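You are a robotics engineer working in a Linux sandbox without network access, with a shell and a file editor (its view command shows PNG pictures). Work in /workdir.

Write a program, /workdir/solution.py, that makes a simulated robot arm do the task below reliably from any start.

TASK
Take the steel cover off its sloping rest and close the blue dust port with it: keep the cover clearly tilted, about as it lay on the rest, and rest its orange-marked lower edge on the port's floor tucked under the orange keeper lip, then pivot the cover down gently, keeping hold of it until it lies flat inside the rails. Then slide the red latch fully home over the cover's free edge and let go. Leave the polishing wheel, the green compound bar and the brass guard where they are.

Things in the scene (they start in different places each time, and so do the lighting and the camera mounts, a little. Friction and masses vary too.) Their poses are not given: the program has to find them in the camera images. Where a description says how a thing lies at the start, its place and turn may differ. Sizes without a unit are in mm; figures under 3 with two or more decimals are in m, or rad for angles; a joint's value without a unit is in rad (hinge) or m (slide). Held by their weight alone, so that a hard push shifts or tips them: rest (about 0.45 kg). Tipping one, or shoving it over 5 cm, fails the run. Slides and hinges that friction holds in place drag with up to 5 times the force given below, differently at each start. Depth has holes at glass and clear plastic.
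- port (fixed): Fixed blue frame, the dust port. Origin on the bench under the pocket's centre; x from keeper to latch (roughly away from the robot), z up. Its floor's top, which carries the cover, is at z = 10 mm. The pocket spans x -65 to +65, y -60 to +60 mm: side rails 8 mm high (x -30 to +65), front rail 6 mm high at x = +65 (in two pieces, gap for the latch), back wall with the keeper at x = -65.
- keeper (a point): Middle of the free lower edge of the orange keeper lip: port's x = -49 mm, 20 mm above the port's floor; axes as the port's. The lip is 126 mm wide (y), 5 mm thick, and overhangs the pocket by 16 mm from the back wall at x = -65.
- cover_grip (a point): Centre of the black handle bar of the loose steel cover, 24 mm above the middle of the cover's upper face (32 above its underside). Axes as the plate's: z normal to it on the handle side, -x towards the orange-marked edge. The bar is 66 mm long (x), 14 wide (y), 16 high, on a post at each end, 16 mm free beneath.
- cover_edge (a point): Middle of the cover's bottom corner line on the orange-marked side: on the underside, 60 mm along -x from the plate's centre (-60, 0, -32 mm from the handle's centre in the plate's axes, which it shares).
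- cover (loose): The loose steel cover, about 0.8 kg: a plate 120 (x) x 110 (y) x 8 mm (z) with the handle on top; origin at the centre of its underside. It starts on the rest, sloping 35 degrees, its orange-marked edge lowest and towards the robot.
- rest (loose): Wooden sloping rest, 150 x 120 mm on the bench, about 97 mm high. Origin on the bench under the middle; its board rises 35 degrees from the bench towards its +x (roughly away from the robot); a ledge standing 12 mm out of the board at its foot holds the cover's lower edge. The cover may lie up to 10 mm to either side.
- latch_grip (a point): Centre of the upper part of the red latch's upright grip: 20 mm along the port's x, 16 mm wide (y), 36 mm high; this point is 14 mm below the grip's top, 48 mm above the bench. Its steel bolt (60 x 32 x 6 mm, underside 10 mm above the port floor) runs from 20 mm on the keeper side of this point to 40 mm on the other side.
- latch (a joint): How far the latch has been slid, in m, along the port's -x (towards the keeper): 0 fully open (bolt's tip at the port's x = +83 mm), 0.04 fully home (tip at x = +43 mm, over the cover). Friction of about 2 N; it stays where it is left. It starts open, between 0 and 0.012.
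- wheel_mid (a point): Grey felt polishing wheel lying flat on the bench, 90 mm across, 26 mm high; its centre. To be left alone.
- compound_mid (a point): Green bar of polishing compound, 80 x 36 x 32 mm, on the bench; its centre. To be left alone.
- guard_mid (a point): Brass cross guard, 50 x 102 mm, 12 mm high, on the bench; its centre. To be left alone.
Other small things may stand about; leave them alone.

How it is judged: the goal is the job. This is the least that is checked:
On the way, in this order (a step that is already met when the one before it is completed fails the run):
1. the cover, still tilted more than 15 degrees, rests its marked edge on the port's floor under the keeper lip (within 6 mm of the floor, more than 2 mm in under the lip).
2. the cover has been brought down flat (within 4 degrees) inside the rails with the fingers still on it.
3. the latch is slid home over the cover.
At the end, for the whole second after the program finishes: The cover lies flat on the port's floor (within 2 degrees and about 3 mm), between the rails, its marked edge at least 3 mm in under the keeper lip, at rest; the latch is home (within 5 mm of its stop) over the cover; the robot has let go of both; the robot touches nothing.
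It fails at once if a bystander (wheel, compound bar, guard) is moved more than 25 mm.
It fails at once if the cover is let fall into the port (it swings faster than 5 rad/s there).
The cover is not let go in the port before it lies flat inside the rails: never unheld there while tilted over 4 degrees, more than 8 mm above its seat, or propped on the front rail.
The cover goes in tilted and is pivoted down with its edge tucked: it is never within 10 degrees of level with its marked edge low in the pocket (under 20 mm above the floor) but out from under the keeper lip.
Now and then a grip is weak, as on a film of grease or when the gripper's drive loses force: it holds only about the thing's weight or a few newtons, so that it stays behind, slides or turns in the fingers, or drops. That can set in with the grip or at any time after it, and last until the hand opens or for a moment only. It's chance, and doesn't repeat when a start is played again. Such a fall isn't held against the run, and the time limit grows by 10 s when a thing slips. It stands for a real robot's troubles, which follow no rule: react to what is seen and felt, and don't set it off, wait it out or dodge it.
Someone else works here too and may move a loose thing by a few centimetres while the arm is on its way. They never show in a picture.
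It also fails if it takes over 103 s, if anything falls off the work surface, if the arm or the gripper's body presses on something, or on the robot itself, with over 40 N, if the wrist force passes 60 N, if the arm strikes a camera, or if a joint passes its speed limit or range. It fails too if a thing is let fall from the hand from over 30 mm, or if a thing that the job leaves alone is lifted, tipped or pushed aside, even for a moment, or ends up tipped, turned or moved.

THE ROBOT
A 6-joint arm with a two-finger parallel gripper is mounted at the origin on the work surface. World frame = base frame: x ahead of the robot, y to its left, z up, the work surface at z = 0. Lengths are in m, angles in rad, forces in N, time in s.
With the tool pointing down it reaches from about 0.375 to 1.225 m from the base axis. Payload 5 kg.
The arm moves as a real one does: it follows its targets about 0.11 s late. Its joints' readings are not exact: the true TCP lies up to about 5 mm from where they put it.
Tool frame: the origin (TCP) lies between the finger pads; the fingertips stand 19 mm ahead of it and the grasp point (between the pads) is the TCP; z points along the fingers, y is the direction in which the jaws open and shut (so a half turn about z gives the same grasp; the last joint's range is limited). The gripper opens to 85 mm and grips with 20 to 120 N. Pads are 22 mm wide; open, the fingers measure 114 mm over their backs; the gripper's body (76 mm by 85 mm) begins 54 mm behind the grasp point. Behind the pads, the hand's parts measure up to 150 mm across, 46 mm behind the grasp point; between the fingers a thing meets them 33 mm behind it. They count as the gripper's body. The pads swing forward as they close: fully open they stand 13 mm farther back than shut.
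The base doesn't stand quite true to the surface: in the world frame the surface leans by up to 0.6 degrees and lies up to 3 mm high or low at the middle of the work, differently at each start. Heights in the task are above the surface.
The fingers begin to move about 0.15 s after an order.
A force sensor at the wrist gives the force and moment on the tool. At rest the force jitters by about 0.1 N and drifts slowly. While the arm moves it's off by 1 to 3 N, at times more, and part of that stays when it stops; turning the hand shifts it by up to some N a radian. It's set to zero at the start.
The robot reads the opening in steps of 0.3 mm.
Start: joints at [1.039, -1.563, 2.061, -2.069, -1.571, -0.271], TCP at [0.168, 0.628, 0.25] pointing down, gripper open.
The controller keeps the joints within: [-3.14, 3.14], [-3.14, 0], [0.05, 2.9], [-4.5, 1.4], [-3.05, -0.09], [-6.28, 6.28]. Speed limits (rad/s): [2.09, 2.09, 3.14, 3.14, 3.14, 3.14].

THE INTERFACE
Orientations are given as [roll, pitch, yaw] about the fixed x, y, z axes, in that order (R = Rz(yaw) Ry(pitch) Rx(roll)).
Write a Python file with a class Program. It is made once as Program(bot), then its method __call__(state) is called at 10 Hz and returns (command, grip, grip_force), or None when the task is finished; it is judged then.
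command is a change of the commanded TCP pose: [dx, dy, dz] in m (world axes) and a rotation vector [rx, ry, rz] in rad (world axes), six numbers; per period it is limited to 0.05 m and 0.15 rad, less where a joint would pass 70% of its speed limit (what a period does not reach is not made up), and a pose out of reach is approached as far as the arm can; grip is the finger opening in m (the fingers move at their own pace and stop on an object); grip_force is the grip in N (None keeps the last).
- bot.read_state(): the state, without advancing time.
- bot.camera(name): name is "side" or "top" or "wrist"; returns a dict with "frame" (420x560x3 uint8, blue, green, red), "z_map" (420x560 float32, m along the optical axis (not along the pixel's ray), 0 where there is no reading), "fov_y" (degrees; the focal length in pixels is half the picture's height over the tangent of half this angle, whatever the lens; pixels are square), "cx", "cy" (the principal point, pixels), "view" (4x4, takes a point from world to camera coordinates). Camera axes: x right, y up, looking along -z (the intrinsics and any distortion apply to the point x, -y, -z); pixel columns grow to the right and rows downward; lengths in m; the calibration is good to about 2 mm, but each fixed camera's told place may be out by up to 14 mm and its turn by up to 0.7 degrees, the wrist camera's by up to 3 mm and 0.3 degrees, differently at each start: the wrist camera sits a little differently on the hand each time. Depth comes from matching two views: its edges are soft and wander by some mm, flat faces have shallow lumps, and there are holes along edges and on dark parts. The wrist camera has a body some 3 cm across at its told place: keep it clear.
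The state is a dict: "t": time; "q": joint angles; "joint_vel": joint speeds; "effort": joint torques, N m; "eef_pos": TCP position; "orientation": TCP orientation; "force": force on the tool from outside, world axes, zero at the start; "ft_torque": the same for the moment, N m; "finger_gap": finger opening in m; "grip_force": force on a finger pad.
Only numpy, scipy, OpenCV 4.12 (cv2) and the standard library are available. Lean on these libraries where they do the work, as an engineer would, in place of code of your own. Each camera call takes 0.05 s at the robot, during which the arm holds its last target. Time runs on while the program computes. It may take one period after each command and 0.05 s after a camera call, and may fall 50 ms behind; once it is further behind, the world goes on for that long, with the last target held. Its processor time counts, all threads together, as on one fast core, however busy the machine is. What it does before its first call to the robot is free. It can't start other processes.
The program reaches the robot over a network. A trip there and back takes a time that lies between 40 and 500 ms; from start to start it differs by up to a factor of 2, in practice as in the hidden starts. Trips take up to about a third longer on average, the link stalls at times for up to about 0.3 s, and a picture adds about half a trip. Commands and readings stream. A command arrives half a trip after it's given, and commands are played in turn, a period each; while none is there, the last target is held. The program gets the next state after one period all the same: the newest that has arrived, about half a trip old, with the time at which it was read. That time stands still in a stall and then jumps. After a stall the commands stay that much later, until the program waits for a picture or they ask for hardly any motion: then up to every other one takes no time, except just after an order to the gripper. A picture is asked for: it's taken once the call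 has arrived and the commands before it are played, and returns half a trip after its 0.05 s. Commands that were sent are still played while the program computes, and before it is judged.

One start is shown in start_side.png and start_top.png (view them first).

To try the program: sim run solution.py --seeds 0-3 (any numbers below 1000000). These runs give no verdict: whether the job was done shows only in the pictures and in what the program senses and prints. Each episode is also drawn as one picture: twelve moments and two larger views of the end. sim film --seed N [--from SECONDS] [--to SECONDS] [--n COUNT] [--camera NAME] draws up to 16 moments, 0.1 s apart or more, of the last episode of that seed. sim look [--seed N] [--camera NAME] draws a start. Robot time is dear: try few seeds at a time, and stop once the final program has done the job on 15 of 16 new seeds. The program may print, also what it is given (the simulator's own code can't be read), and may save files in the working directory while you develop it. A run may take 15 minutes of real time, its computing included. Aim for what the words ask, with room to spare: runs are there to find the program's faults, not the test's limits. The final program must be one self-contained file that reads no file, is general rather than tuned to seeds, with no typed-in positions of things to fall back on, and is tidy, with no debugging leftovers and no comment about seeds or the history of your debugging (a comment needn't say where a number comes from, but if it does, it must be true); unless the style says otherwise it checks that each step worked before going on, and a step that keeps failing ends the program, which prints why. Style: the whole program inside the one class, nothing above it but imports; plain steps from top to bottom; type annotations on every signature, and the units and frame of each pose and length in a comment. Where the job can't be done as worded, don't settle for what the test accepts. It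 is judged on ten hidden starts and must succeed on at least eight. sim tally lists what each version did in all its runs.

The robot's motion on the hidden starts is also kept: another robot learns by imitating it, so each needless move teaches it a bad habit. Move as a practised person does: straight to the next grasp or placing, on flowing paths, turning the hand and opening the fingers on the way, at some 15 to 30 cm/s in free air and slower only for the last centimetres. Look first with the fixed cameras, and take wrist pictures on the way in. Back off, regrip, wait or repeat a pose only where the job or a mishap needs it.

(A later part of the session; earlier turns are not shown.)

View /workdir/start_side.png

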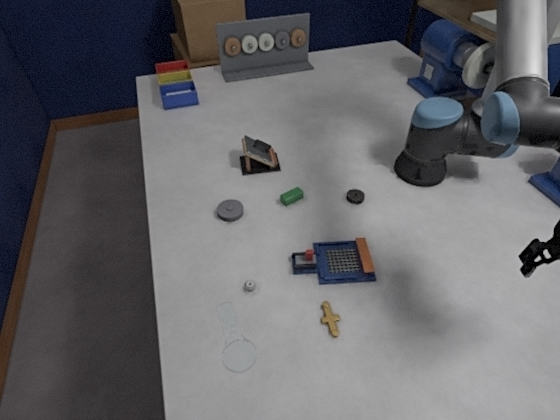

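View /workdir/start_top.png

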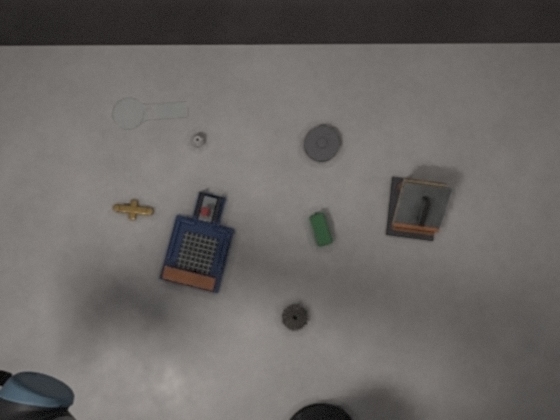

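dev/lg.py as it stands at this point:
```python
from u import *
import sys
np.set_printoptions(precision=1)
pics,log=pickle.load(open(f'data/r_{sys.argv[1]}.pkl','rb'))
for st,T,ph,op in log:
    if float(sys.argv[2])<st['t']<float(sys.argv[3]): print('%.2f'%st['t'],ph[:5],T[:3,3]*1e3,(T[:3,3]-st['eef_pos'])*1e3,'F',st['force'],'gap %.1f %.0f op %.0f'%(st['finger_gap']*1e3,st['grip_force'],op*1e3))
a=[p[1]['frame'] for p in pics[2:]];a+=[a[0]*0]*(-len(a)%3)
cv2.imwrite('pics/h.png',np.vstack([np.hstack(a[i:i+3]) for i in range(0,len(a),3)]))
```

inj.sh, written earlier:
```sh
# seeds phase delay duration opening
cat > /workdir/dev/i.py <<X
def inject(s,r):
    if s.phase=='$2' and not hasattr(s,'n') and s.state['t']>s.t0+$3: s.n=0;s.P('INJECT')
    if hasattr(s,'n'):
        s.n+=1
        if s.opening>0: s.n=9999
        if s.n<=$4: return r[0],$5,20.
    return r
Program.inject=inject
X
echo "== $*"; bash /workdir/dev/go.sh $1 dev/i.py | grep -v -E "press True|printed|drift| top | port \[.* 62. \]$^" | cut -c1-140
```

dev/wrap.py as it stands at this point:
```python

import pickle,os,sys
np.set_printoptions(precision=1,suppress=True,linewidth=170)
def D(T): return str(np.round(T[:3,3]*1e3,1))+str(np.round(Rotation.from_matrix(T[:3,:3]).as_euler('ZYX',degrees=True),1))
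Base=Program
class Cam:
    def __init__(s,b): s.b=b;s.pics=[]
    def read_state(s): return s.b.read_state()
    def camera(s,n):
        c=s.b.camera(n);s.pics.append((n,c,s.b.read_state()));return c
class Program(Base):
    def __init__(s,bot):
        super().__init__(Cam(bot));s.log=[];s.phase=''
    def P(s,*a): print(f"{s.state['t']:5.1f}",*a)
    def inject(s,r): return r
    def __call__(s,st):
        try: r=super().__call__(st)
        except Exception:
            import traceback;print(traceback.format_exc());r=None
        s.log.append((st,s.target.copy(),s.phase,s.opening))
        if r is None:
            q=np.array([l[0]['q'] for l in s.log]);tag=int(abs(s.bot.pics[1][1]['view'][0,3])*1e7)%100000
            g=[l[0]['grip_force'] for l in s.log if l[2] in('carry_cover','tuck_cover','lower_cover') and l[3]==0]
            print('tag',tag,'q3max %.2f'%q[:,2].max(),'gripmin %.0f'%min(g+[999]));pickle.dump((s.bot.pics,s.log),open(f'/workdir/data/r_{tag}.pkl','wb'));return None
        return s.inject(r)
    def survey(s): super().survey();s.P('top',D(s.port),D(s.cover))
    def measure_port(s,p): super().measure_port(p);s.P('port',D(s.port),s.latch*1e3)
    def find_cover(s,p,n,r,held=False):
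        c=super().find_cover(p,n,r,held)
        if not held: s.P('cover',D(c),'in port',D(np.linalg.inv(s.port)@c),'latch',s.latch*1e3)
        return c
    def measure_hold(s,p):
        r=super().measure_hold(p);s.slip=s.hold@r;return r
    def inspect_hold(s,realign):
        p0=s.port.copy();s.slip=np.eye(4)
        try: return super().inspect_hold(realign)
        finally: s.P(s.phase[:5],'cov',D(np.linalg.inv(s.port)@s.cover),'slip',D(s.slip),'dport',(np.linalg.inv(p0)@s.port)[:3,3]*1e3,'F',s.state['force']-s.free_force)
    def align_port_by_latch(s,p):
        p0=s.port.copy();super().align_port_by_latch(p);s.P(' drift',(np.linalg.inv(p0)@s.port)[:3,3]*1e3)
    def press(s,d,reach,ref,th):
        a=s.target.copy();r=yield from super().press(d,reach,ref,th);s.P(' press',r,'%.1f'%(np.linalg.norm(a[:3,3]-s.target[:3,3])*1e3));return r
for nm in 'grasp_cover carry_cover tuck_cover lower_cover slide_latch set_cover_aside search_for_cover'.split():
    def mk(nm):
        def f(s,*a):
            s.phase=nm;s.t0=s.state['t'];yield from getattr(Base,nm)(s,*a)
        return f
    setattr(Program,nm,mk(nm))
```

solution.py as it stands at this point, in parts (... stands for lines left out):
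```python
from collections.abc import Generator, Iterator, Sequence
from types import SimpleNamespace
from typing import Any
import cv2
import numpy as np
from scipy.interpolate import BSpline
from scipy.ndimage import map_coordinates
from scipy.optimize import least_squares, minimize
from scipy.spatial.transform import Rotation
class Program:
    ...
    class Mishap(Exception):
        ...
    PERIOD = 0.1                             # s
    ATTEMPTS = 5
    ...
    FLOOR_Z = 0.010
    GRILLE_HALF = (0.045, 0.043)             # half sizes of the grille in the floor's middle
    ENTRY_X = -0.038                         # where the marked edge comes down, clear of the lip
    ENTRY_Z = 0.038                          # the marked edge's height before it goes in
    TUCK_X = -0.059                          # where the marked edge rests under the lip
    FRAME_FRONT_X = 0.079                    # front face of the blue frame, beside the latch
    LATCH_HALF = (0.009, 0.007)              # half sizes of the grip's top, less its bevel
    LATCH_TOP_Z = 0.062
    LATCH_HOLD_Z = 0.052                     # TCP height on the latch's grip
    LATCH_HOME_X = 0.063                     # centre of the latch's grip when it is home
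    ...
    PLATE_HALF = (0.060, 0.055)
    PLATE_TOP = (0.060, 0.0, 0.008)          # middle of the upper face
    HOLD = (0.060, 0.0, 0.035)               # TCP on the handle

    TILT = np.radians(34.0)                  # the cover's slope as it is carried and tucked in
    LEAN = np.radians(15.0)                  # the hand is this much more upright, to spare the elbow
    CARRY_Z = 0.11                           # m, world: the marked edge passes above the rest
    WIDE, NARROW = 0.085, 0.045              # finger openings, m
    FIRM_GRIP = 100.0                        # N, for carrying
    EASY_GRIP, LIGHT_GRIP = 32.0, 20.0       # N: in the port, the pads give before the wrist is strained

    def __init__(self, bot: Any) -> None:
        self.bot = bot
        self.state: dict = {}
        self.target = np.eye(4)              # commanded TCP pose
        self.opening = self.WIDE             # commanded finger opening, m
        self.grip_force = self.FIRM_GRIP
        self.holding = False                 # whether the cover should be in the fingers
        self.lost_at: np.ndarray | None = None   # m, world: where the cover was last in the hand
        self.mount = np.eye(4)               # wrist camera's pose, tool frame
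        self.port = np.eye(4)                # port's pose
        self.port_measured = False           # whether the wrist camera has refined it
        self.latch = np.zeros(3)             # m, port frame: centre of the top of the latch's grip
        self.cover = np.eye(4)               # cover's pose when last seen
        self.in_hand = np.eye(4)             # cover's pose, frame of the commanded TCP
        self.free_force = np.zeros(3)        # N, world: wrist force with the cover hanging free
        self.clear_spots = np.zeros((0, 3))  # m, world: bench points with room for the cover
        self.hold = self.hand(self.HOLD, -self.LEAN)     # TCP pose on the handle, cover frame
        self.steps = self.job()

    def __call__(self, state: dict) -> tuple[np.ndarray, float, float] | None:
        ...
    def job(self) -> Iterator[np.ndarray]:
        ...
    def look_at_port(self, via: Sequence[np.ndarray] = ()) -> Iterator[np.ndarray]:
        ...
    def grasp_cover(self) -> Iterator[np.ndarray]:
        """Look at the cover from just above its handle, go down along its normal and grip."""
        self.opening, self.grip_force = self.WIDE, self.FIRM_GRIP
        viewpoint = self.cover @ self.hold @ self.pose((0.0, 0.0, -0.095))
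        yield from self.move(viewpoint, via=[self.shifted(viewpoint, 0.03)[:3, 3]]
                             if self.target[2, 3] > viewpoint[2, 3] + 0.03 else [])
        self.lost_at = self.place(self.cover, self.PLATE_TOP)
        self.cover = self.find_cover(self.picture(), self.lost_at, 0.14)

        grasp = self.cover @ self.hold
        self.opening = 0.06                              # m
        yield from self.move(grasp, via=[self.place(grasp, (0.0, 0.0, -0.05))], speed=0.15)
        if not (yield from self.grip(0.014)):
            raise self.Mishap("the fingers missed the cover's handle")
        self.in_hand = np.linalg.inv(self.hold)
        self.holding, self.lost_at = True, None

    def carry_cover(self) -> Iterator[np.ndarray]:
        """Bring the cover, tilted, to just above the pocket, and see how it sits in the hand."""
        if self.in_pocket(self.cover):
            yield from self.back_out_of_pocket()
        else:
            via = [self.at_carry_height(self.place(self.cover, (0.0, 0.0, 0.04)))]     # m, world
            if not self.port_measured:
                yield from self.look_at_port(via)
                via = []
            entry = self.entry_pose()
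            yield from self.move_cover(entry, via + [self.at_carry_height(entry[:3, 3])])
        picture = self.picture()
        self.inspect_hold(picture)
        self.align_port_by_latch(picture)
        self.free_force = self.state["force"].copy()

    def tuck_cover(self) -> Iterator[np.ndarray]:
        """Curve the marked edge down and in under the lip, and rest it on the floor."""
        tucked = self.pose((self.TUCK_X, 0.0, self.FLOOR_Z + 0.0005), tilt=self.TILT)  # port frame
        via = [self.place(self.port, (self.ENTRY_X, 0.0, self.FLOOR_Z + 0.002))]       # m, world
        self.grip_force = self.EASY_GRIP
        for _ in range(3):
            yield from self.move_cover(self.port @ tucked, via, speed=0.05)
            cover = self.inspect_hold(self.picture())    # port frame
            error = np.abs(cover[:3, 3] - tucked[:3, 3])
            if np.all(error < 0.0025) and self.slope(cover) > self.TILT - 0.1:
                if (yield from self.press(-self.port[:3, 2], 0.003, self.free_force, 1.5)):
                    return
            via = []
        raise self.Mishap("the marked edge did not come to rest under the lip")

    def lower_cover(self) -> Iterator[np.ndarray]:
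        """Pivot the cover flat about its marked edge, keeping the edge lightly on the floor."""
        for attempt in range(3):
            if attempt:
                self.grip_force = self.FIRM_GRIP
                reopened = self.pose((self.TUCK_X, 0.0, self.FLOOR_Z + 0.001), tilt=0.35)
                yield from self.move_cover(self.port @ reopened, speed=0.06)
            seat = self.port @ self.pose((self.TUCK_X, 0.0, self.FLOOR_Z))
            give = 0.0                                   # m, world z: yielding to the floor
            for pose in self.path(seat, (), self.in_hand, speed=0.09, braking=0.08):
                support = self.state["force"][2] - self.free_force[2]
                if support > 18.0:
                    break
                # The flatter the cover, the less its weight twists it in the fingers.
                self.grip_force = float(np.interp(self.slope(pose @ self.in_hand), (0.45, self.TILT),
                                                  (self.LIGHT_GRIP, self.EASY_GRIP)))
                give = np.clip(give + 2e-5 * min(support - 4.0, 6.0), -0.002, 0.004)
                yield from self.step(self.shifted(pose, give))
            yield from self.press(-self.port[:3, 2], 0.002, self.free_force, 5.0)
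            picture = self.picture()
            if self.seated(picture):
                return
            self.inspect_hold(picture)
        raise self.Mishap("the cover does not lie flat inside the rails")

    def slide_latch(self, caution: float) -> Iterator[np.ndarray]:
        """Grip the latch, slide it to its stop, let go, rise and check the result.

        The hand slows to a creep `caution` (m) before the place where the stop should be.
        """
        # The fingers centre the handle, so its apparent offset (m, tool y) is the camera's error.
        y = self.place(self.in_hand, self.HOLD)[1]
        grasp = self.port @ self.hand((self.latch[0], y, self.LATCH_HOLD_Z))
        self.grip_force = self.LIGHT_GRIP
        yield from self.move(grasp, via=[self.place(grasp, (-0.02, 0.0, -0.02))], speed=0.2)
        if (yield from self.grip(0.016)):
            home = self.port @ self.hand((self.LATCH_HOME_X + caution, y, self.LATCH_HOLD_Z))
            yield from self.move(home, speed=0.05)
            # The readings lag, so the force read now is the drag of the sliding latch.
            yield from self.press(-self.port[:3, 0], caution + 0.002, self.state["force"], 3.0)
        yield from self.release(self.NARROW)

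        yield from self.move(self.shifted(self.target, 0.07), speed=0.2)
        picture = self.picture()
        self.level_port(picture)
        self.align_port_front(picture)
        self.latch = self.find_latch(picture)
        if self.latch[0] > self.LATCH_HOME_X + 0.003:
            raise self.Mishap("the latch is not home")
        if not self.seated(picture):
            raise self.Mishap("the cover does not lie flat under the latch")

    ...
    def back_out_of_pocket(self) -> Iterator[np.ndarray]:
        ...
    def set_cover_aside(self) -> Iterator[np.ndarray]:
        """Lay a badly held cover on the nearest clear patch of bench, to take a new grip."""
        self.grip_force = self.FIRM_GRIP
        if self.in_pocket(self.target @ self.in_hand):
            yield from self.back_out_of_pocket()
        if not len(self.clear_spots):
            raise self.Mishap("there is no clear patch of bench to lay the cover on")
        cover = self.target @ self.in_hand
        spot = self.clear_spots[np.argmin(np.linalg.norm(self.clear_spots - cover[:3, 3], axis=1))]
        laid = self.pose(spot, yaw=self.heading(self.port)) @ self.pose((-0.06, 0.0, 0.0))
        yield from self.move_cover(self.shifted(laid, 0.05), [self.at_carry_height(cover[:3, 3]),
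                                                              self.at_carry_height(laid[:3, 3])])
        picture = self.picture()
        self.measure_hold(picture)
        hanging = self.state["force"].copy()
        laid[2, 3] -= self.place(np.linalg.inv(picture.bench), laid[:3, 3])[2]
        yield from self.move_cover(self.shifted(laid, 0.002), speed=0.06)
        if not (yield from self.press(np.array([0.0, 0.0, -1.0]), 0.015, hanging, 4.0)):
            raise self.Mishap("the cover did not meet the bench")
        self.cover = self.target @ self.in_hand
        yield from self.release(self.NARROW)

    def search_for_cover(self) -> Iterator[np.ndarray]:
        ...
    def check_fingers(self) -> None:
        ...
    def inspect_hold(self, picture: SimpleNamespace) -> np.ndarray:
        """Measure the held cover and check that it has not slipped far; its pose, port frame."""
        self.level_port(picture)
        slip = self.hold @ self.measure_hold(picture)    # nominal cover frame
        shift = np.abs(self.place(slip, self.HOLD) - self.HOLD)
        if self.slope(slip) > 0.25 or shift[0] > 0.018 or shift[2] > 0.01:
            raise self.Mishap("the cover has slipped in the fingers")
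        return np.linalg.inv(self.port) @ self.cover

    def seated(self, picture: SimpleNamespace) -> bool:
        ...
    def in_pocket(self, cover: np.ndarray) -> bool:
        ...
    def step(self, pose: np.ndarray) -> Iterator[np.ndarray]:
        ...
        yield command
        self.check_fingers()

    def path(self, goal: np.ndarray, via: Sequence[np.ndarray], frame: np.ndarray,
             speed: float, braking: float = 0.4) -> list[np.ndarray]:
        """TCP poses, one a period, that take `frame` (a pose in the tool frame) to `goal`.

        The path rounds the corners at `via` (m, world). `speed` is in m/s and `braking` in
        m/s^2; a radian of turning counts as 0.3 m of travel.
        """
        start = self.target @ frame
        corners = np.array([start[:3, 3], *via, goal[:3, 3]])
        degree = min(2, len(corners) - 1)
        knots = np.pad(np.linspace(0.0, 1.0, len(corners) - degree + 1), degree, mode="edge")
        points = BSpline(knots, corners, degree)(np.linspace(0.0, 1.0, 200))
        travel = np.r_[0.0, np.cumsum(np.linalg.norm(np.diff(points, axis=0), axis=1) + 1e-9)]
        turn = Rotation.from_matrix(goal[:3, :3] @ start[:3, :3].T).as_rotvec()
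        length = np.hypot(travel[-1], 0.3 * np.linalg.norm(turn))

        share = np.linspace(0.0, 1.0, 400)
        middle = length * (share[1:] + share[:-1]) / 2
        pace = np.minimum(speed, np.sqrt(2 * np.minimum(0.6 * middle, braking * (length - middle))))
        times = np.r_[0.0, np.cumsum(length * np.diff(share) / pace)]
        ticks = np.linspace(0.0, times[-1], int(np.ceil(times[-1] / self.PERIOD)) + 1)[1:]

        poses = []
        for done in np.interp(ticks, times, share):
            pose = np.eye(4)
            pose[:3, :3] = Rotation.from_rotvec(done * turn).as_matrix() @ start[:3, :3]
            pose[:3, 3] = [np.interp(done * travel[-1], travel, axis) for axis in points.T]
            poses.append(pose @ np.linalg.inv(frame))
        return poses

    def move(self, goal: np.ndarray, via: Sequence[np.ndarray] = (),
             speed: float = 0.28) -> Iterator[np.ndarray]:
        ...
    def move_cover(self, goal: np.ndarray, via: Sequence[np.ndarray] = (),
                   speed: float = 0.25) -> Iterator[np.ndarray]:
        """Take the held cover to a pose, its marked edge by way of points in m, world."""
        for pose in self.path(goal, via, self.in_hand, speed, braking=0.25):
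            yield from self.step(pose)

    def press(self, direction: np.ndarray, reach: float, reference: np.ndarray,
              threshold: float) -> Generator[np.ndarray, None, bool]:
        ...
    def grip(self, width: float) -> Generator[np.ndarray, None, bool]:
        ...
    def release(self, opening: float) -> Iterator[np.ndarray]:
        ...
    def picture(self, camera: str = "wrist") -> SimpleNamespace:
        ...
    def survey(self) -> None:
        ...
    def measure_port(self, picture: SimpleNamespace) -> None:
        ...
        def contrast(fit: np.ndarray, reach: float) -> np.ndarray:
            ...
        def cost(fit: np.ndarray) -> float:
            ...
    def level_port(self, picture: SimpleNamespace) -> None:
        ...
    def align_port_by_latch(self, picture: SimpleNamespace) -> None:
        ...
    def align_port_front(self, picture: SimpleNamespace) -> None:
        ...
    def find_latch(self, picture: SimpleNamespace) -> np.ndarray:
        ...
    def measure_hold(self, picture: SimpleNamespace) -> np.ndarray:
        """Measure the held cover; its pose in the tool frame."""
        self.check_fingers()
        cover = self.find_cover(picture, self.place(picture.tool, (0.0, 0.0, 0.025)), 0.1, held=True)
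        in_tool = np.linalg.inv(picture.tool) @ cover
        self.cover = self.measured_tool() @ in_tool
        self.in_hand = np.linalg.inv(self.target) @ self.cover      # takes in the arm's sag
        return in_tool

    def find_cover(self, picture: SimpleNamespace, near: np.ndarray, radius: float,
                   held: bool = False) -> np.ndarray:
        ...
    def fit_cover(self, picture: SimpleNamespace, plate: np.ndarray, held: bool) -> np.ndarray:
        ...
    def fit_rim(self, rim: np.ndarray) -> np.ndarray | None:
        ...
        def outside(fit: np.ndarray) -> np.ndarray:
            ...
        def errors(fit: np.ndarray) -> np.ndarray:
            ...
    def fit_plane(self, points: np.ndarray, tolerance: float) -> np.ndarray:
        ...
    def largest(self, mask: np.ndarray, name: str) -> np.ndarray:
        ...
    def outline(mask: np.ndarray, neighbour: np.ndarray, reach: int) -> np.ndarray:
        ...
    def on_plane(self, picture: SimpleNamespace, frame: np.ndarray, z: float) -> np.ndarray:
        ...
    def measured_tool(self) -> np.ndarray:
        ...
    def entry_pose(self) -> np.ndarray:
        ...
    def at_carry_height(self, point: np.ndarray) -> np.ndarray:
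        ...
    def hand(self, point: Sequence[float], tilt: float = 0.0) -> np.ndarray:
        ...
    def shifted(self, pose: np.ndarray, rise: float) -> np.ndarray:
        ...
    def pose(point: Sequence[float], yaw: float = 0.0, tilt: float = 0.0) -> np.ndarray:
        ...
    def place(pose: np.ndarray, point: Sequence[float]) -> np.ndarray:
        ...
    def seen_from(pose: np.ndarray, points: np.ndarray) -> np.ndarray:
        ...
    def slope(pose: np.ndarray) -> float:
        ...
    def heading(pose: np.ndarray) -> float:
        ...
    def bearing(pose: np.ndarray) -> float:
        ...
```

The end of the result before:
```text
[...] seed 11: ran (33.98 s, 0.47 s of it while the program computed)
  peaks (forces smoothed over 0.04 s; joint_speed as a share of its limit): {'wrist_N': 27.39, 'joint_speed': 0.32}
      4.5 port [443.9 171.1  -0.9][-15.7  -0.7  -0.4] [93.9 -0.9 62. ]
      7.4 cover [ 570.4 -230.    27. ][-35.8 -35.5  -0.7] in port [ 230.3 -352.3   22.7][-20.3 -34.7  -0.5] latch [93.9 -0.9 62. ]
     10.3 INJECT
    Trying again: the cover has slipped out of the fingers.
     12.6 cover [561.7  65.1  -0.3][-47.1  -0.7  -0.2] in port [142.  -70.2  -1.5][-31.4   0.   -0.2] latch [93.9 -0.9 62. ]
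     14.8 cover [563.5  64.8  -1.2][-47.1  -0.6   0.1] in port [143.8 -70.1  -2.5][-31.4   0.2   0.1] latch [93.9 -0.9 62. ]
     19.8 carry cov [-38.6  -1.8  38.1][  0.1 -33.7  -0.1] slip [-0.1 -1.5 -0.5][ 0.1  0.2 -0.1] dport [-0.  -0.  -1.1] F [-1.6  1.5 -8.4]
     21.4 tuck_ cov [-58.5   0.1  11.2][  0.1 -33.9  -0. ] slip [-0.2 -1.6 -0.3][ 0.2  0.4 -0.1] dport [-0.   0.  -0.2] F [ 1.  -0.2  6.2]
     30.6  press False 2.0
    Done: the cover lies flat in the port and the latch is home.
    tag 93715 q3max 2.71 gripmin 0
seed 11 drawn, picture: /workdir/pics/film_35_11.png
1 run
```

```bash
cd /workdir; python3 dev/lg.py 95020 10.2 15.5 | cut -c1-120; echo;  python3 dev/lg.py 8354 12 13.4 | cut -c1-120; echo; python3 dev/lg.py 8354 17.8 27 | cut -c1-120
```

```text
10.53 tuck_ [ 459.1 -135.4   97.9] [-0.3 -0.5 -7. ] F [ 0.   0.4 -6.3] gap 12.1 98 op 0
10.61 tuck_ [ 458.1 -135.6   93.3] [ -1.3  -0.7 -11.6] F [-0.2  0.4 -6.4] gap 12.1 98 op 0
10.72 tuck_ [ 456.5 -136.    89. ] [ -2.9  -1.  -15.6] F [ 0.3  0.4 -6. ] gap 12.1 98 op 0
10.82 tuck_ [ 454.2 -136.5   84.9] [ -5.1  -1.4 -17.1] F [ 0.5  0.4 -5.9] gap 12.1 98 op 0
10.92 tuck_ [ 451.1 -137.2   81.5] [ -7.8  -1.9 -16.8] F [ -1.5   0.3 -12.7] gap 12.1 80 op 0
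11.01 tuck_ [ 447.3 -138.    79. ] [-10.6  -2.7 -15. ] F [ 0.6  0.7 -6.1] gap 12.1 80 op 0
11.12 tuck_ [ 443.  -139.    77.4] [-13.3  -3.3 -11.9] F [ 0.5  0.5 -6.1] gap 12.1 80 op 0
11.19 tuck_ [ 439.7 -139.7   76.8] [-15.   -3.8  -9.4] F [ 0.5  0.4 -6.4] gap 12.1 80 op 0
11.29 tuck_ [ 438.5 -140.    76.7] [-13.5  -3.4  -6. ] F [ 0.5  0.1 -6.3] gap 12.1 80 op 0
11.40 lower [ 439.2 -139.7   76.3] [-9.  -2.3 -3.2] F [ 0.7  1.2 -1. ] gap 12.1 81 op 0
12.29 lower [ 440.5 -139.2   75.8] [-0.2  1.8 -3.1] F [18.6 14.6 32. ] gap 12.1 84 op 0
12.39 lower [ 441.9 -138.7   75.1] [ 1.1  2.3 -3.7] F [18.  14.4 32.2] gap 11.5 102 op 0
12.49 lower [ 443.2 -138.2   74.5] [ 2.3  2.7 -4.2] F [18.  14.  31.8] gap 11.5 102 op 0
12.60 lower [ 444.5 -137.7   73.8] [ 2.7  3.  -4.4] F [16.7 10.6 29.2] gap 11.5 102 op 0
12.68 lower [ 445.8 -137.2   73.1] [ 3.2  3.2 -4.6] F [15.8  7.2 26.2] gap 11.5 102 op 0
12.80 lower [ 447.1 -136.7   72.4] [ 3.   3.3 -4.5] F [13.8  2.8 21.3] gap 11.5 102 op 0
12.89 lower [ 448.4 -136.2   71.7] [ 3.2  3.4 -4.6] F [12.4  0.1 18.8] gap 11.5 101 op 0
13.00 lower [ 449.2 -135.9   71.3] [ 2.8  3.2 -4.2] F [10.6 -1.7 16.5] gap 11.5 101 op 0
13.07 lower [ 449.4 -135.8   71.1] [ 2.3  2.9 -3.8] F [ 9.5 -2.  15. ] gap 11.5 101 op 0
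13.20 lower [ 450.  -135.7   71.5] [ 1.5  2.2 -2.3] F [ 7.6 -2.  14. ] gap 11.5 101 op 0
13.72 lower [ 450.7 -135.7   72.1] [ 0.2  1.1 -0.2] F [ 5.1 -2.2 13. ] gap 11.5 101 op 0
13.82 lower [ 451.  -135.7   72.3] [0.4 1.1 0. ] F [ 5.4 -2.  13. ] gap 11.5 101 op 0
13.92 lower [ 451.7 -135.5   71.8] [ 1.   1.2 -0.4] F [ 2.6 -2.7 10.9] gap 11.5 101 op 0
14.02 lower [ 453.2 -135.2   70.5] [ 2.7  0.9 -1.4] F [-0.3  0.7 -0.4] gap 19.8 0 op 0
14.12 lower [ 454.9 -134.8   69.1] [ 4.2  0.9 -2.9] F [-0.   0.4 -0.1] gap 30.0 0 op 0
14.22 lower [ 456.5 -134.5   67.7] [ 5.5  1.1 -4.5] F [-0.2  0.4 -0.2] gap 30.0 0 op 0
14.29 lower [ 458.  -134.1   66.1] [ 6.7  1.4 -5.8] F [-0.4  0.3 -0.1] gap 30.0 0 op 0
14.43 lower [ 459.6 -133.8   64.6] [ 6.5  1.4 -6. ] F [-0.   0.5 -0.2] gap 25.2 0 op 0
14.53 lower [ 459.6 -133.8   64.6] [ 4.7  1.2 -4.8] F [-6.5  2.1 18.7] gap 12.9 21 op 45
14.97 lower [ 459.6 -133.8   64.6] [-1.9  1.6 -2. ] F [-9.5  2.2 46.6] gap 12.9 32 op 45
15.05 lower [ 459.6 -133.8   64.6] [-1.9  1.6 -2. ] F [-8.8  2.  46.2] gap 12.9 32 op 45
15.16 lower [ 459.6 -133.8   64.6] [-1.9  1.6 -2. ] F [-8.6  2.1 45.8] gap 12.9 32 op 45
15.26 lower [ 459.6 -133.8   64.6] [-0.8  0.7 -0.9] F [-0.7  0.8 -0.3] gap 19.8 0 op 45
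15.38 slide [ 462.5 -133.1   64.9] [2.9 0.7 0.3] F [-0.1  0.3  0.1] gap 37.3 0 op 45
15.47 slide [ 470.2 -131.4   65.8] [10.7  2.4  1.3] F [-0.2  0.4  0.1] gap 45.0 0 op 45

12.14 lower [ 498.8 -292.1   76.4] [ 2.6 -0.5 -1.1] F [ 2.3  1.6 -2.6] gap 12.1 98 op 0
12.24 lower [ 500.6 -292.4   75.3] [ 4.4 -0.7 -2.2] F [ 2.4  1.7 -2.5] gap 12.1 98 op 0
12.33 lower [ 502.3 -292.6   74.2] [ 6.  -1.  -3.1] F [ 2.1  1.7 -2.3] gap 12.1 99 op 0
12.44 lower [ 504.  -292.9   73.1] [ 6.8 -1.1 -3.7] F [ 2.   2.  -2.1] gap 12.1 99 op 0
12.53 lower [ 505.7 -293.1   71.9] [ 7.1 -1.1 -4.1] F [ 2.4  1.7 -2.5] gap 12.1 99 op 0
12.64 lower [ 507.4 -293.3   70.7] [ 6.7 -1.1 -4.2] F [ 2.2  1.5 -4. ] gap 12.1 98 op 0
12.72 lower [ 509.  -293.6   69.4] [ 7.2 -1.2 -4.6] F [1.3 1.9 0.2] gap 16.6 0 op 0
12.82 lower [ 510.6 -293.8   68.1] [ 6.9 -0.9 -5.3] F [1.6 1.8 0.3] gap 18.0 0 op 0
12.93 lower [ 512.2 -294.    66.8] [ 7.1 -1.  -5.5] F [1.4 1.9 0.3] gap 17.4 0 op 0
13.04 searc [ 512.  -293.9   70.2] [ 4.8 -0.3 -1.2] F [ 0.3  6.4 16.2] gap 2.4 8 op 85
13.14 searc [ 511.1 -293.7   79.2] [1.8 0.7 8.2] F [-4.3  4.4 31.4] gap 0.3 16 op 85
13.25 searc [ 508.9 -293.3   93.7] [-2.8  2.1 23.2] F [-6.8  6.2 49.8] gap 0.3 25 op 85
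13.33 searc [ 504.4 -292.7  113.4] [-9.1  3.6 43. ] F [-5.8  5.8 53.3] gap 0.3 27 op 85

17.82 grasp [ 525.2 -298.8   47. ] [ 0. -0.  0.] F [ 2.5  1.3 -0.1] gap 43.1 0 op 0
17.91 grasp [ 525.2 -298.8   47. ] [ 0. -0.  0.] F [ 2.6  1.4 -0.1] gap 29.2 0 op 0
18.01 grasp [ 525.2 -298.8   47. ] [-0.  -0.1 -0. ] F [ 2.5  0.9 -0. ] gap 14.2 0 op 0
18.06 carry [ 524.8 -298.7   47.7] [-0.6  0.3  0.5] F [2.5 1.7 3.9] gap 12.1 98 op 0
18.22 carry [ 523.8 -298.5   49.4] [-1.5  0.5  2.2] F [2.5 1.5 4.6] gap 12.1 98 op 0
18.32 carry [ 522.8 -298.3   51.2] [-2.6  0.7  3.9] F [2.5 1.6 4.7] gap 12.1 98 op 0
18.38 carry [ 521.7 -298.1   52.9] [-3.7  0.9  5.7] F [2.7 1.6 4.6] gap 12.1 98 op 0
18.52 carry [ 520.6 -297.9   54.6] [-4.5  1.   7.3] F [ 3.7  0.6 -4.2] gap 12.1 97 op 0
18.62 carry [ 519.4 -297.6   56.3] [-4.8  0.7  8.3] F [ 2.8  1.2 -7.7] gap 12.1 98 op 0
18.72 carry [ 518.2 -297.4   58. ] [-5.   0.7  8.4] F [ 2.7  1.2 -7.8] gap 12.1 98 op 0
18.82 carry [ 516.9 -297.2   59.6] [-5.2  0.7  8.3] F [ 2.3  1.  -7.6] gap 12.1 98 op 0
18.92 carry [ 515.6 -296.9   61.1] [-5.4  0.8  8.1] F [ 2.4  1.1 -8.3] gap 12.1 98 op 0
19.01 carry [ 514.3 -296.7   62.6] [-5.7  0.8  8.1] F [ 2.3  1.2 -8.3] gap 12.1 98 op 0
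19.07 carry [ 512.9 -296.4   64.1] [-6.2  0.9  8.5] F [ 2.2  1.3 -7.8] gap 12.1 98 op 0
19.21 carry [ 511.4 -296.1   65.6] [-6.   0.8  7.8] F [ 2.5  1.4 -7.7] gap 12.1 98 op 0
19.30 carry [ 510.  -295.8   67. ] [-6.3  0.9  7.7] F [ 2.3  1.3 -7.1] gap 12.1 98 op 0
19.42 carry [ 508.5 -295.6   68.3] [-6.3  0.8  7.3] F [ 2.3  2.  -8.6] gap 12.1 98 op 0
19.52 carry [ 506.9 -295.3   69.6] [-6.4  0.8  7.1] F [ 1.6  1.2 -8.5] gap 12.1 98 op 0
19.62 carry [ 505.4 -295.    70.9] [-6.6  0.9  6.9] F [ 2.   1.8 -9. ] gap 11.8 98 op 0
19.70 carry [ 503.8 -294.7   72.1] [-7.   0.9  7. ] F [ 1.9  1.2 -9.1] gap 11.8 98 op 0
19.81 carry [ 502.1 -294.4   73.3] [-7.   0.9  6.6] F [ 2.9  1.3 -9.9] gap 11.8 98 op 0
19.89 carry [ 500.5 -294.1   74.4] [-7.5  1.   6.6] F [ 2.7  1.4 -8.8] gap 11.8 98 op 0
19.99 carry [ 498.8 -293.8   75.4] [-7.6  1.1  6.2] F [ 3.7  1.5 -8.3] gap 11.8 98 op 0
20.12 carry [ 497.6 -293.5   76.1] [-7.   1.   5.3] F [ 3.2  0.8 -8.2] gap 11.8 98 op 0
20.18 carry [ 496.8 -293.4   76.6] [-6.7  1.   4.9] F [ 3.9  0.4 -7.7] gap 11.8 98 op 0
20.32 carry [ 496.5 -293.3   76.8] [-4.9  0.7  3.5] F [ 4.3  0.8 -7.8] gap 11.8 98 op 0
20.41 carry [ 499.6 -293.8   77. ] [-0.3  0.   2.7] F [ 5.1  0.  -7.2] gap 11.8 98 op 0
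20.51 carry [ 505.1 -294.5   78.6] [ 6.6 -1.   3.4] F [ 5.7  0.6 -7. ] gap 11.8 98 op 0
20.62 carry [ 509.6 -295.1   82.1] [12.3 -1.8  6.2] F [ 5.4  0.7 -7. ] gap 11.8 98 op 0
20.71 carry [ 512.7 -295.4   87.1] [15.9 -2.2 10.7] F [ 5.8 -0.  -6.6] gap 11.8 98 op 0
20.81 carry [ 514.4 -295.6   92.6] [16.9 -2.5 16.2] F [ 2.1  1.2 -8.5] gap 11.8 98 op 0
20.92 carry [ 515.2 -295.7   98.2] [14.  -2.2 21.3] F [ 1.2  1.9 -9.8] gap 11.8 98 op 0
21.02 carry [ 515.3 -295.6  101.9] [ 9.3 -1.5 22.7] F [ 1.6  1.6 -9.7] gap 11.8 98 op 0
21.10 carry [ 515.4 -295.6  103.3] [ 6.  -1.1 20.9] F [ 1.4  1.6 -9.7] gap 11.8 98 op 0
21.20 tuck_ [ 515.4 -295.5  101.4] [ 3.1 -0.6 14.1] F [ 1.6  1.7 -9.7] gap 11.8 98 op 0
22.02 tuck_ [ 515.2 -295.2   98.4] [ 0.4 -0.2 -4.1] F [ 1.1  1.7 -9.4] gap 11.5 100 op 0
22.12 tuck_ [ 514.8 -295.    95.4] [-0.1  0.1 -7.2] F [ 1.   1.6 -9.4] gap 11.5 100 op 0
22.23 tuck_ [ 514.  -294.6   92.3] [-0.9  0.5 -9.6] F [ 1.6  1.3 -9.1] gap 11.5 100 op 0
22.32 tuck_ [ 512.7 -294.2   89.3] [ -2.2   0.8 -11.2] F [ 1.6  1.4 -8.8] gap 11.5 100 op 0
22.43 tuck_ [ 510.8 -293.8   86.5] [ -4.    1.  -11.4] F [ 0.8  1.9 -9.3] gap 11.5 100 op 0
22.52 tuck_ [ 508.1 -293.2   84. ] [ -6.2   1.3 -11.1] F [ 1.1  1.9 -8.9] gap 11.5 100 op 0
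22.62 tuck_ [ 504.8 -292.6   82.2] [-8.7  1.5 -9.9] F [ 0.9  1.6 -9.2] gap 11.5 100 op 0
22.73 tuck_ [ 501.1 -292.    81. ] [-11.2   1.7  -7.8] F [ 1.4  1.9 -9.4] gap 11.5 100 op 0
22.80 tuck_ [ 497.1 -291.4   80.4] [-13.8   1.9  -6.3] F [ 1.1  2.  -9.4] gap 11.5 100 op 0
22.93 tuck_ [ 494.  -291.    80.3] [-13.8   1.7  -3.3] F [ 1.3  1.6 -9.7] gap 11.5 100 op 0
23.02 tuck_ [ 492.8 -290.9   80.3] [-11.7   1.3  -1.5] F [ 1.   1.7 -9.3] gap 11.5 100 op 0
23.07 lower [ 493.6 -291.    80. ] [-9.4  1.  -1.1] F [ 1.4  2.2 -9.7] gap 11.5 99 op 0
23.71 lower [ 495.5 -291.2   79.3] [ 2.  -0.1 -1.6] F [12.2  3.2  2. ] gap 11.5 93 op 0
23.71 lower [ 497.5 -291.4   78.4] [ 4.  -0.4 -2.5] F [12.2  3.2  2. ] gap 11.5 93 op 0
23.92 lower [ 499.4 -291.7   77.4] [ 5.7 -0.7 -3.4] F [11.7  3.4  2.1] gap 11.5 93 op 0
23.98 lower [ 501.3 -291.9   76.4] [ 7.3 -0.8 -4.3] F [11.5  3.1  0.4] gap 11.5 93 op 0
24.12 lower [ 503.2 -292.2   75.3] [ 8.2 -0.9 -4.8] F [11.2  2.2  0.8] gap 11.5 93 op 0
24.22 lower [ 505.1 -292.4   74.2] [ 8.5 -0.9 -5.2] F [ 9.7  1.4 -1. ] gap 11.5 92 op 0
24.32 lower [ 506.9 -292.6   73. ] [ 8.5 -0.9 -5.4] F [ 8.8  0.6 -2.8] gap 11.5 92 op 0
24.43 lower [ 508.6 -292.9   71.7] [ 8.3 -0.9 -5.5] F [ 7.3 -0.1 -4.3] gap 11.5 92 op 0
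24.52 lower [ 510.4 -293.1   70.3] [ 8.2 -1.  -5.8] F [ 6.2 -0.1 -5.3] gap 11.5 92 op 0
24.61 lower [ 512.1 -293.3   68.8] [ 8.5 -1.1 -6.2] F [ 5.1  0.2 -6.5] gap 11.5 92 op 0
24.72 lower [ 513.7 -293.5   67.3] [ 8.3 -1.2 -6.3] F [ 4.7  0.2 -6.9] gap 11.5 92 op 0
24.82 lower [ 515.4 -293.7   65.8] [ 8.2 -1.2 -6.5] F [ 3.5  0.6 -6.8] gap 11.5 92 op 0
24.92 lower [ 516.9 -293.9   64.2] [ 8.1 -1.3 -6.7] F [ 2.9  1.6 -7. ] gap 11.5 92 op 0
25.01 lower [ 518.3 -294.1   62.7] [ 8.  -1.3 -6.9] F [ 1.9  1.6 -7.4] gap 11.5 92 op 0
25.12 lower [ 519.6 -294.3   61.3] [ 7.5 -1.3 -6.6] F [ 1.8  1.6 -7.2] gap 11.5 92 op 0
25.22 lower [ 520.7 -294.4   60. ] [ 7.  -1.2 -6.4] F [ 1.1  1.4 -7.3] gap 11.5 92 op 0
25.31 lower [ 521.6 -294.6   58.8] [ 6.4 -1.2 -6.2] F [ 1.4  1.5 -7.5] gap 11.5 92 op 0
25.42 lower [ 522.5 -294.7   57.7] [ 5.6 -1.1 -5.5] F [ 1.5  1.3 -7.6] gap 11.5 92 op 0
25.52 lower [ 523.1 -294.8   56.8] [ 4.8 -1.  -4.8] F [ 1.4  1.  -7.5] gap 11.5 92 op 0
25.62 lower [ 523.7 -294.8   56.1] [ 4.2 -0.9 -4.3] F [ 1.7  1.  -7.8] gap 11.5 92 op 0
25.73 lower [ 524.1 -294.9   55.4] [ 3.5 -0.8 -3.6] F [ 1.9  1.6 -7.4] gap 11.5 92 op 0
25.82 lower [ 524.4 -294.9   55. ] [ 3.  -0.8 -3.1] F [ 2.   1.5 -7.2] gap 11.5 92 op 0
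25.91 lower [ 524.6 -295.    54.7] [ 2.5 -0.7 -2.4] F [ 1.6  1.6 -7.5] gap 11.5 92 op 0
26.02 lower [ 524.7 -295.    54.5] [ 1.9 -0.6 -1.7] F [ 1.4  1.6 -7.2] gap 11.5 92 op 0
26.11 lower [ 524.7 -295.    54.4] [ 1.4 -0.5 -1.1] F [ 1.6  1.4 -7.1] gap 11.5 92 op 0
26.20 lower [ 524.7 -295.    54.2] [ 1.  -0.5 -0.7] F [ 1.8  1.5 -6.9] gap 11.5 92 op 0
26.32 lower [ 524.7 -295.    54.1] [ 0.6 -0.4 -0.3] F [ 1.8  1.5 -6.7] gap 11.5 92 op 0
26.41 lower [ 524.7 -295.    54. ] [ 0.5 -0.4 -0.2] F [ 1.6  1.7 -5.8] gap 11.5 92 op 0
26.51 lower [ 524.7 -295.    54. ] [ 0.3 -0.3 -0.1] F [ 1.5  1.7 -4.2] gap 11.5 92 op 45
26.89 lower [ 524.7 -295.    54. ] [ 0.  -0.1 -0. ] F [0.7 2.9 3.2] gap 11.5 93 op 45
```

```bash
cd /workdir; python3 - <<'E'
exec(open('dev/ed.py').read())
between("    FIRM_GRIP =","\n    def __init__","    COVER_GRIP, LATCH_GRIP = 100.0, 25.0     # N\n")
R("        self.grip_force = self.FIRM_GRIP\n        if self.in_pocket","        if self.in_pocket")
R("self.FIRM_GRIP","self.COVER_GRIP",0)
R("self.grip_force = self.LIGHT_GRIP","self.grip_force = self.LATCH_GRIP")
between("    def tuck_cover","    def slide_latch",'''    def tuck_cover(self) -> Iterator[np.ndarray]:
        """Curve the marked edge down and in under the lip, and rest it on the floor."""
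        tucked = self.pose((self.TUCK_X, 0.0, self.FLOOR_Z + 0.0005), tilt=self.TILT)  # port frame
        cover = np.linalg.inv(self.port) @ self.cover                                  # port frame
        for _ in range(3):
            corner = self.place(self.port, (cover[0, 3], 0.0, self.FLOOR_Z + 0.002))   # m, world
            for pose in self.path(self.port @ tucked, [corner], self.in_hand, 0.05, landing=0.02):
                if self.slip_felt():
                    break
                yield from self.step(pose)
            cover = self.inspect_hold(self.picture())
            in_place = np.all(np.abs(cover[:3, 3] - tucked[:3, 3]) < 0.002)
            if in_place and self.slope(cover) > self.TILT - 0.1 and self.support() < 20.0:
                if (yield from self.press(-self.port[:3, 2], 0.003, self.free_force, 1.5)):
                    return
        raise self.Mishap("the marked edge did not come to rest under the lip")

    def lower_cover(self) -> Iterator[np.ndarray]:
        """Pivot the cover flat about its marked edge, keeping the edge lightly on the floor."""
        for _ in range(4):
            seat = self.port @ self.pose((self.TUCK_X, 0.0, self.FLOOR_Z))
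            limit = max(self.support(), 8.0) + 6.0       # N: more means that the cover has landed
            give = 0.0                                   # m, world z: yielding to the floor
            for pose in self.path(seat, (), self.in_hand, 0.11, landing=0.012):
                if self.slip_felt() or self.support() > limit:
                    break
                give = np.clip(give + 1.2e-5 * (self.support() - 5.0), -0.002, 0.003)
                yield from self.step(self.shifted(pose, give))
            else:
                yield from self.press(-self.port[:3, 2], 0.002, self.free_force, 5.0)

            picture = self.picture()
            if self.seated(picture):
                return
            # It slipped or caught on a rail: line it up again, tilted clear of the rails.
            tilt = max(self.slope(self.inspect_hold(picture)), 0.25)
            lined_up = self.pose((self.TUCK_X, 0.0, self.FLOOR_Z + 0.0005), tilt=tilt)  # port frame
            yield from self.move_cover(self.port @ lined_up, speed=0.06)
            self.inspect_hold(self.picture())
        raise self.Mishap("the cover does not lie flat inside the rails")

''')
R("caution + 0.002","caution + 0.003")
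R('''        self.inspect_hold(picture)
        self.align_port_by_latch(picture)
        self.free_force = self.state["force"].copy()
''','''        self.weigh()
        self.inspect_hold(picture)
        self.align_port_by_latch(picture)
''')
R('''        self.measure_hold(picture)
        hanging = self.state["force"].copy()
''','''        self.weigh()
        self.measure_hold(picture)
''')
R("0.015, hanging, 4.0","0.015, self.free_force, 4.0")
R('''        self.in_hand = np.linalg.inv(self.target) @ self.cover      # takes in the arm's sag
''','''        self.in_hand = self.sag @ in_tool
        self.measured_state = self.state
''')
R('''        self.clear_spots = np.zeros''','''        self.sag = np.eye(4)                 # TCP's pose under that load, frame of the commanded TCP
        self.measured_state: dict = {}       # the state when the held cover was last measured
        self.clear_spots = np.zeros''')
R('''    def inspect_hold(''','''    def slip_felt(self) -> bool:
        """Whether the fingers' gap or force has jumped since the held cover was last measured."""
        return bool(abs(self.state["finger_gap"] - self.measured_state["finger_gap"]) > 0.0005
                    or abs(self.state["grip_force"] - self.measured_state["grip_force"]) > 6.0)

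    def weigh(self) -> None:
        """Note the wrist force and the arm's sag while the cover hangs free and still."""
        self.free_force = self.state["force"].copy()
        self.sag = np.linalg.inv(self.target) @ self.measured_tool()

    def support(self) -> float:
        """The force (N, world z) with which something holds the cover up."""
        return float(self.state["force"][2] - self.free_force[2])

    def inspect_hold(''')
R("speed: float, braking: float = 0.4)","speed: float, landing: float = np.inf)")
R('''        The path rounds the corners at `via` (m, world). `speed` is in m/s and `braking` in
        m/s^2; a radian of turning counts as 0.3 m of travel.''','''        The path rounds the corners at `via` (m, world). It runs at `speed` and, for a contact,
        eases off to `landing` (both m/s); a radian of turning counts as 0.3 m of travel.''')
between("        middle = length *","        times =",'''        gone = length * (share[1:] + share[:-1]) / 2
        left = length - gone
        pace = np.minimum(np.sqrt(2 * np.minimum(0.6 * gone, 0.35 * left)),     # ramps in m/s^2
                          np.minimum(speed, landing + 0.8 * left))
''')
R(", speed, braking=0.25)",", speed)")
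save()
w=open('dev/wrap.py').read()
w=w.replace("    def press(","    def slip_felt(s):\n        r=super().slip_felt()\n        if r: s.P('SLIP FELT',s.state['grip_force'],s.state['finger_gap'])\n        return r\n    def seated(s,p):\n        r=super().seated(p);s.P('seated',r,'F',s.state['force']-s.free_force,'latch',s.latch*1e3);return r\n    def press(")
open('dev/wrap.py','w').write(w)
E
sed -i 's/return r\[0\],$5,20./return r[0],$5,r[2]/' dev/inj.sh
bash dev/inj.sh 14-14 lower_cover 1.2 1 0.02; bash dev/inj.sh 13-13 tuck_cover 0.2 1 0.0138;  bash dev/inj.sh 16-16 carry_cover 1.2 1 0.0139; bash dev/inj.sh 11-11 lower_cover 0.8 1 0.0139;
```

```text
== 14-14 lower_cover 1.2 1 0.02
seed 14: ran (21.4 s, 0.3 s of it while the program computed)
  peaks (forces smoothed over 0.04 s; joint_speed as a share of its limit): {'wrist_N': 50.75, 'joint_speed': 0.3}
      3.9 cover [618.6 239.9  29.3][ 32.2 -35.3  -0.9] in port [235.6 311.4  29.3][ 18.7 -35.3  -0.9] latch [0. 0. 0.]
      8.2 port [ 468.7 -134.7    4.9][13.1 -0.5 -0.7] [94.6  0.1 62. ]
     10.1 carry cov [-39.1  -0.6  39.2][  0.  -34.    0.1] slip [-1.1 -1.1 -0.4][0.1 0.  0. ] dport [-0.  -0.  -2.4] F [0. 0. 0.]
     11.8 tuck_ cov [-58.5  -0.7  11.1][  0.1 -33.9  -0.1] slip [-1.3 -1.1 -0.1][0.1 0.3 0.1] dport [-0.   0.  -0.2] F [1.3 0.5 9.1]
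     13.0 INJECT
     13.4 SLIP FELT 0.0 0.014472
     13.8 seated True F [-9.5  3.5 56.1] latch [94.6  0.1 62. ]
     19.9 seated True F [-0.   0.3  7. ] latch [64.7  0.6 62. ]
    Done: the cover lies flat in the port and the latch is home.
    tag 95020 q3max 2.71 gripmin 97
seed 14 drawn, picture: /workdir/pics/film_36_14.png
1 run
== 13-13 tuck_cover 0.2 1 0.0138
seed 13: ran (24.94 s, 0.3 s of it while the program computed)
  peaks (forces smoothed over 0.04 s; joint_speed as a share of its limit): {'wrist_N': 23.98, 'joint_speed': 0.28}
      4.1 cover [526.3 286.8  31.8][-10.  -35.   -0.2] in port [-91.9 563.7  31.8][ -1.3 -35.   -0.2] latch [0. 0. 0.]
      8.6 port [ 526.2 -297.7    5.3][-7.7 -0.2 -0.5] [101.6   0.7  62. ]
     10.4 carry cov [-39.8  -1.4  38.8][ -0.1 -33.9   0.2] slip [-1.4 -1.9 -0.3][ 0.1  0.1 -0. ] dport [-0.  -0.  -2.5] F [0. 0. 0.]
     10.6 INJECT
     11.0 SLIP FELT 17.082801461219788 0.013668
     11.4 tuck_ cov [-44.6  -0.3  17.6][ -0.1 -32.8  -0.1] slip [-2.5 -2.   0.7][ 0.   1.2 -0.2] dport [-0.  -0.  -0.1] F [-0.  -0.1 -0.1]
     12.6 tuck_ cov [-58.6  -0.5  11.1][  0.  -33.8  -0. ] slip [-2.6 -2.   1. ][-0.   1.5 -0.2] dport [-0. -0. -0.] F [1.2 0.  7. ]
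     16.8 seated True F [ 0.5  1.3 11.5] latch [101.6   0.7  62. ]
     23.5 seated True F [ 0.9 -0.1  9.2] latch [63.6  0.8 62. ]
    Done: the cover lies flat in the port and the latch is home.
    tag 8354 q3max 2.53 gripmin 17
seed 13 drawn, picture: /workdir/pics/film_37_13.png
1 run
== 16-16 carry_cover 1.2 1 0.0139
seed 16: ran (24.27 s, 0.29 s of it while the program computed)
  peaks (forces smoothed over 0.04 s; joint_speed as a share of its limit): {'wrist_N': 24.84, 'joint_speed': 0.31}
      3.8 cover [402.4 229.8  33.3][ 31.  -34.8  -0.8] in port [-173.   399.5   33.3][ 36.1 -34.8  -0.8] latch [0. 0. 0.]
      6.8 INJECT
      8.2 port [ 551.7 -178.6    9.5][-4.9 -0.3 -0.8] [100.1   0.8  62. ]
     10.2 carry cov [-42.7   0.2  39.3][ -0.1 -30.4   0. ] slip [-3.5 -0.1  1.9][ 0.   3.6 -0.1] dport [-0.  -0.  -2.1] F [0. 0. 0.]
     12.0 tuck_ cov [-58.8  -0.3  11. ][  0.  -33.9   0. ] slip [-3.7 -0.2  2.1][ 0.   3.7 -0.1] dport [-0.  -0.  -0.2] F [0.8 0.1 4.2]
     15.8 seated True F [-0.2  0.2  5.7] latch [100.1   0.8  62. ]
     22.8 seated True F [-0.5  0.1  8.2] latch [63.8  0.5 62. ]
    Done: the cover lies flat in the port and the latch is home.
    tag 3128 q3max 2.67 gripmin 4
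seed 16 drawn, picture: /workdir/pics/film_38_16.png
1 run
== 11-11 lower_cover 0.8 1 0.0139
seed 11: ran (29.18 s, 0.37 s of it while the program computed)
  peaks (forces smoothed over 0.04 s; joint_speed as a share of its limit): {'wrist_N': 21.03, 'joint_speed': 0.33}
      4.5 port [444.  171.   -0.9][-15.7  -0.7  -0.4] [94.  -0.4 62. ]
      7.5 cover [ 570.4 -230.    27. ][-35.8 -35.5  -0.8] in port [ 230.4 -352.2   22.8][-20.2 -34.7  -0.6] latch [94.  -0.4 62. ]
     12.4 carry cov [-39.1  -1.8  37.4][  0.2 -33.8  -0. ] slip [-0.9 -1.5 -0.8][0.2 0.1 0.1] dport [ 0.  -0.  -1.1] F [0. 0. 0.]
     14.3 tuck_ cov [-58.4   0.2  11.2][ -0.  -33.9   0. ] slip [-1.1 -1.5 -0.6][0.2 0.3 0. ] dport [ 0.  -0.  -0.2] F [ 0.8 -0.2  6.2]
     15.1 INJECT
     15.7 SLIP FELT 4.248476251959801 0.013936
     16.3 seated False F [ 0.9 -0.3  0.9] latch [94.  -0.4 62. ]
     16.3 lower cov [-60.7   0.1  11. ][-0.1 -8.7 -0.4] slip [-3.1 -1.5  0.4][ 0.1  2.7 -0.2] dport [0. 0. 0.] F [ 0.9 -0.3  0.9]
     17.6 lower cov [-58.8   0.   10.5][  0.  -14.1   0. ] slip [-3.1 -1.6  0.6][ 0.1  2.8 -0.2] dport [-0.   0.   0.1] F [ 0.3 -0.2  2.5]
     20.4 seated True F [-0.1 -0.4  9.5] latch [94.  -0.4 62. ]
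     27.7 seated True F [ 0.5 -0.4  8.3] latch [63.4 -1.  62. ]
    Done: the cover lies flat in the port and the latch is home.
    tag 93715 q3max 2.71 gripmin 4
seed 11 drawn, picture: /workdir/pics/film_39_11.png
1 run
```

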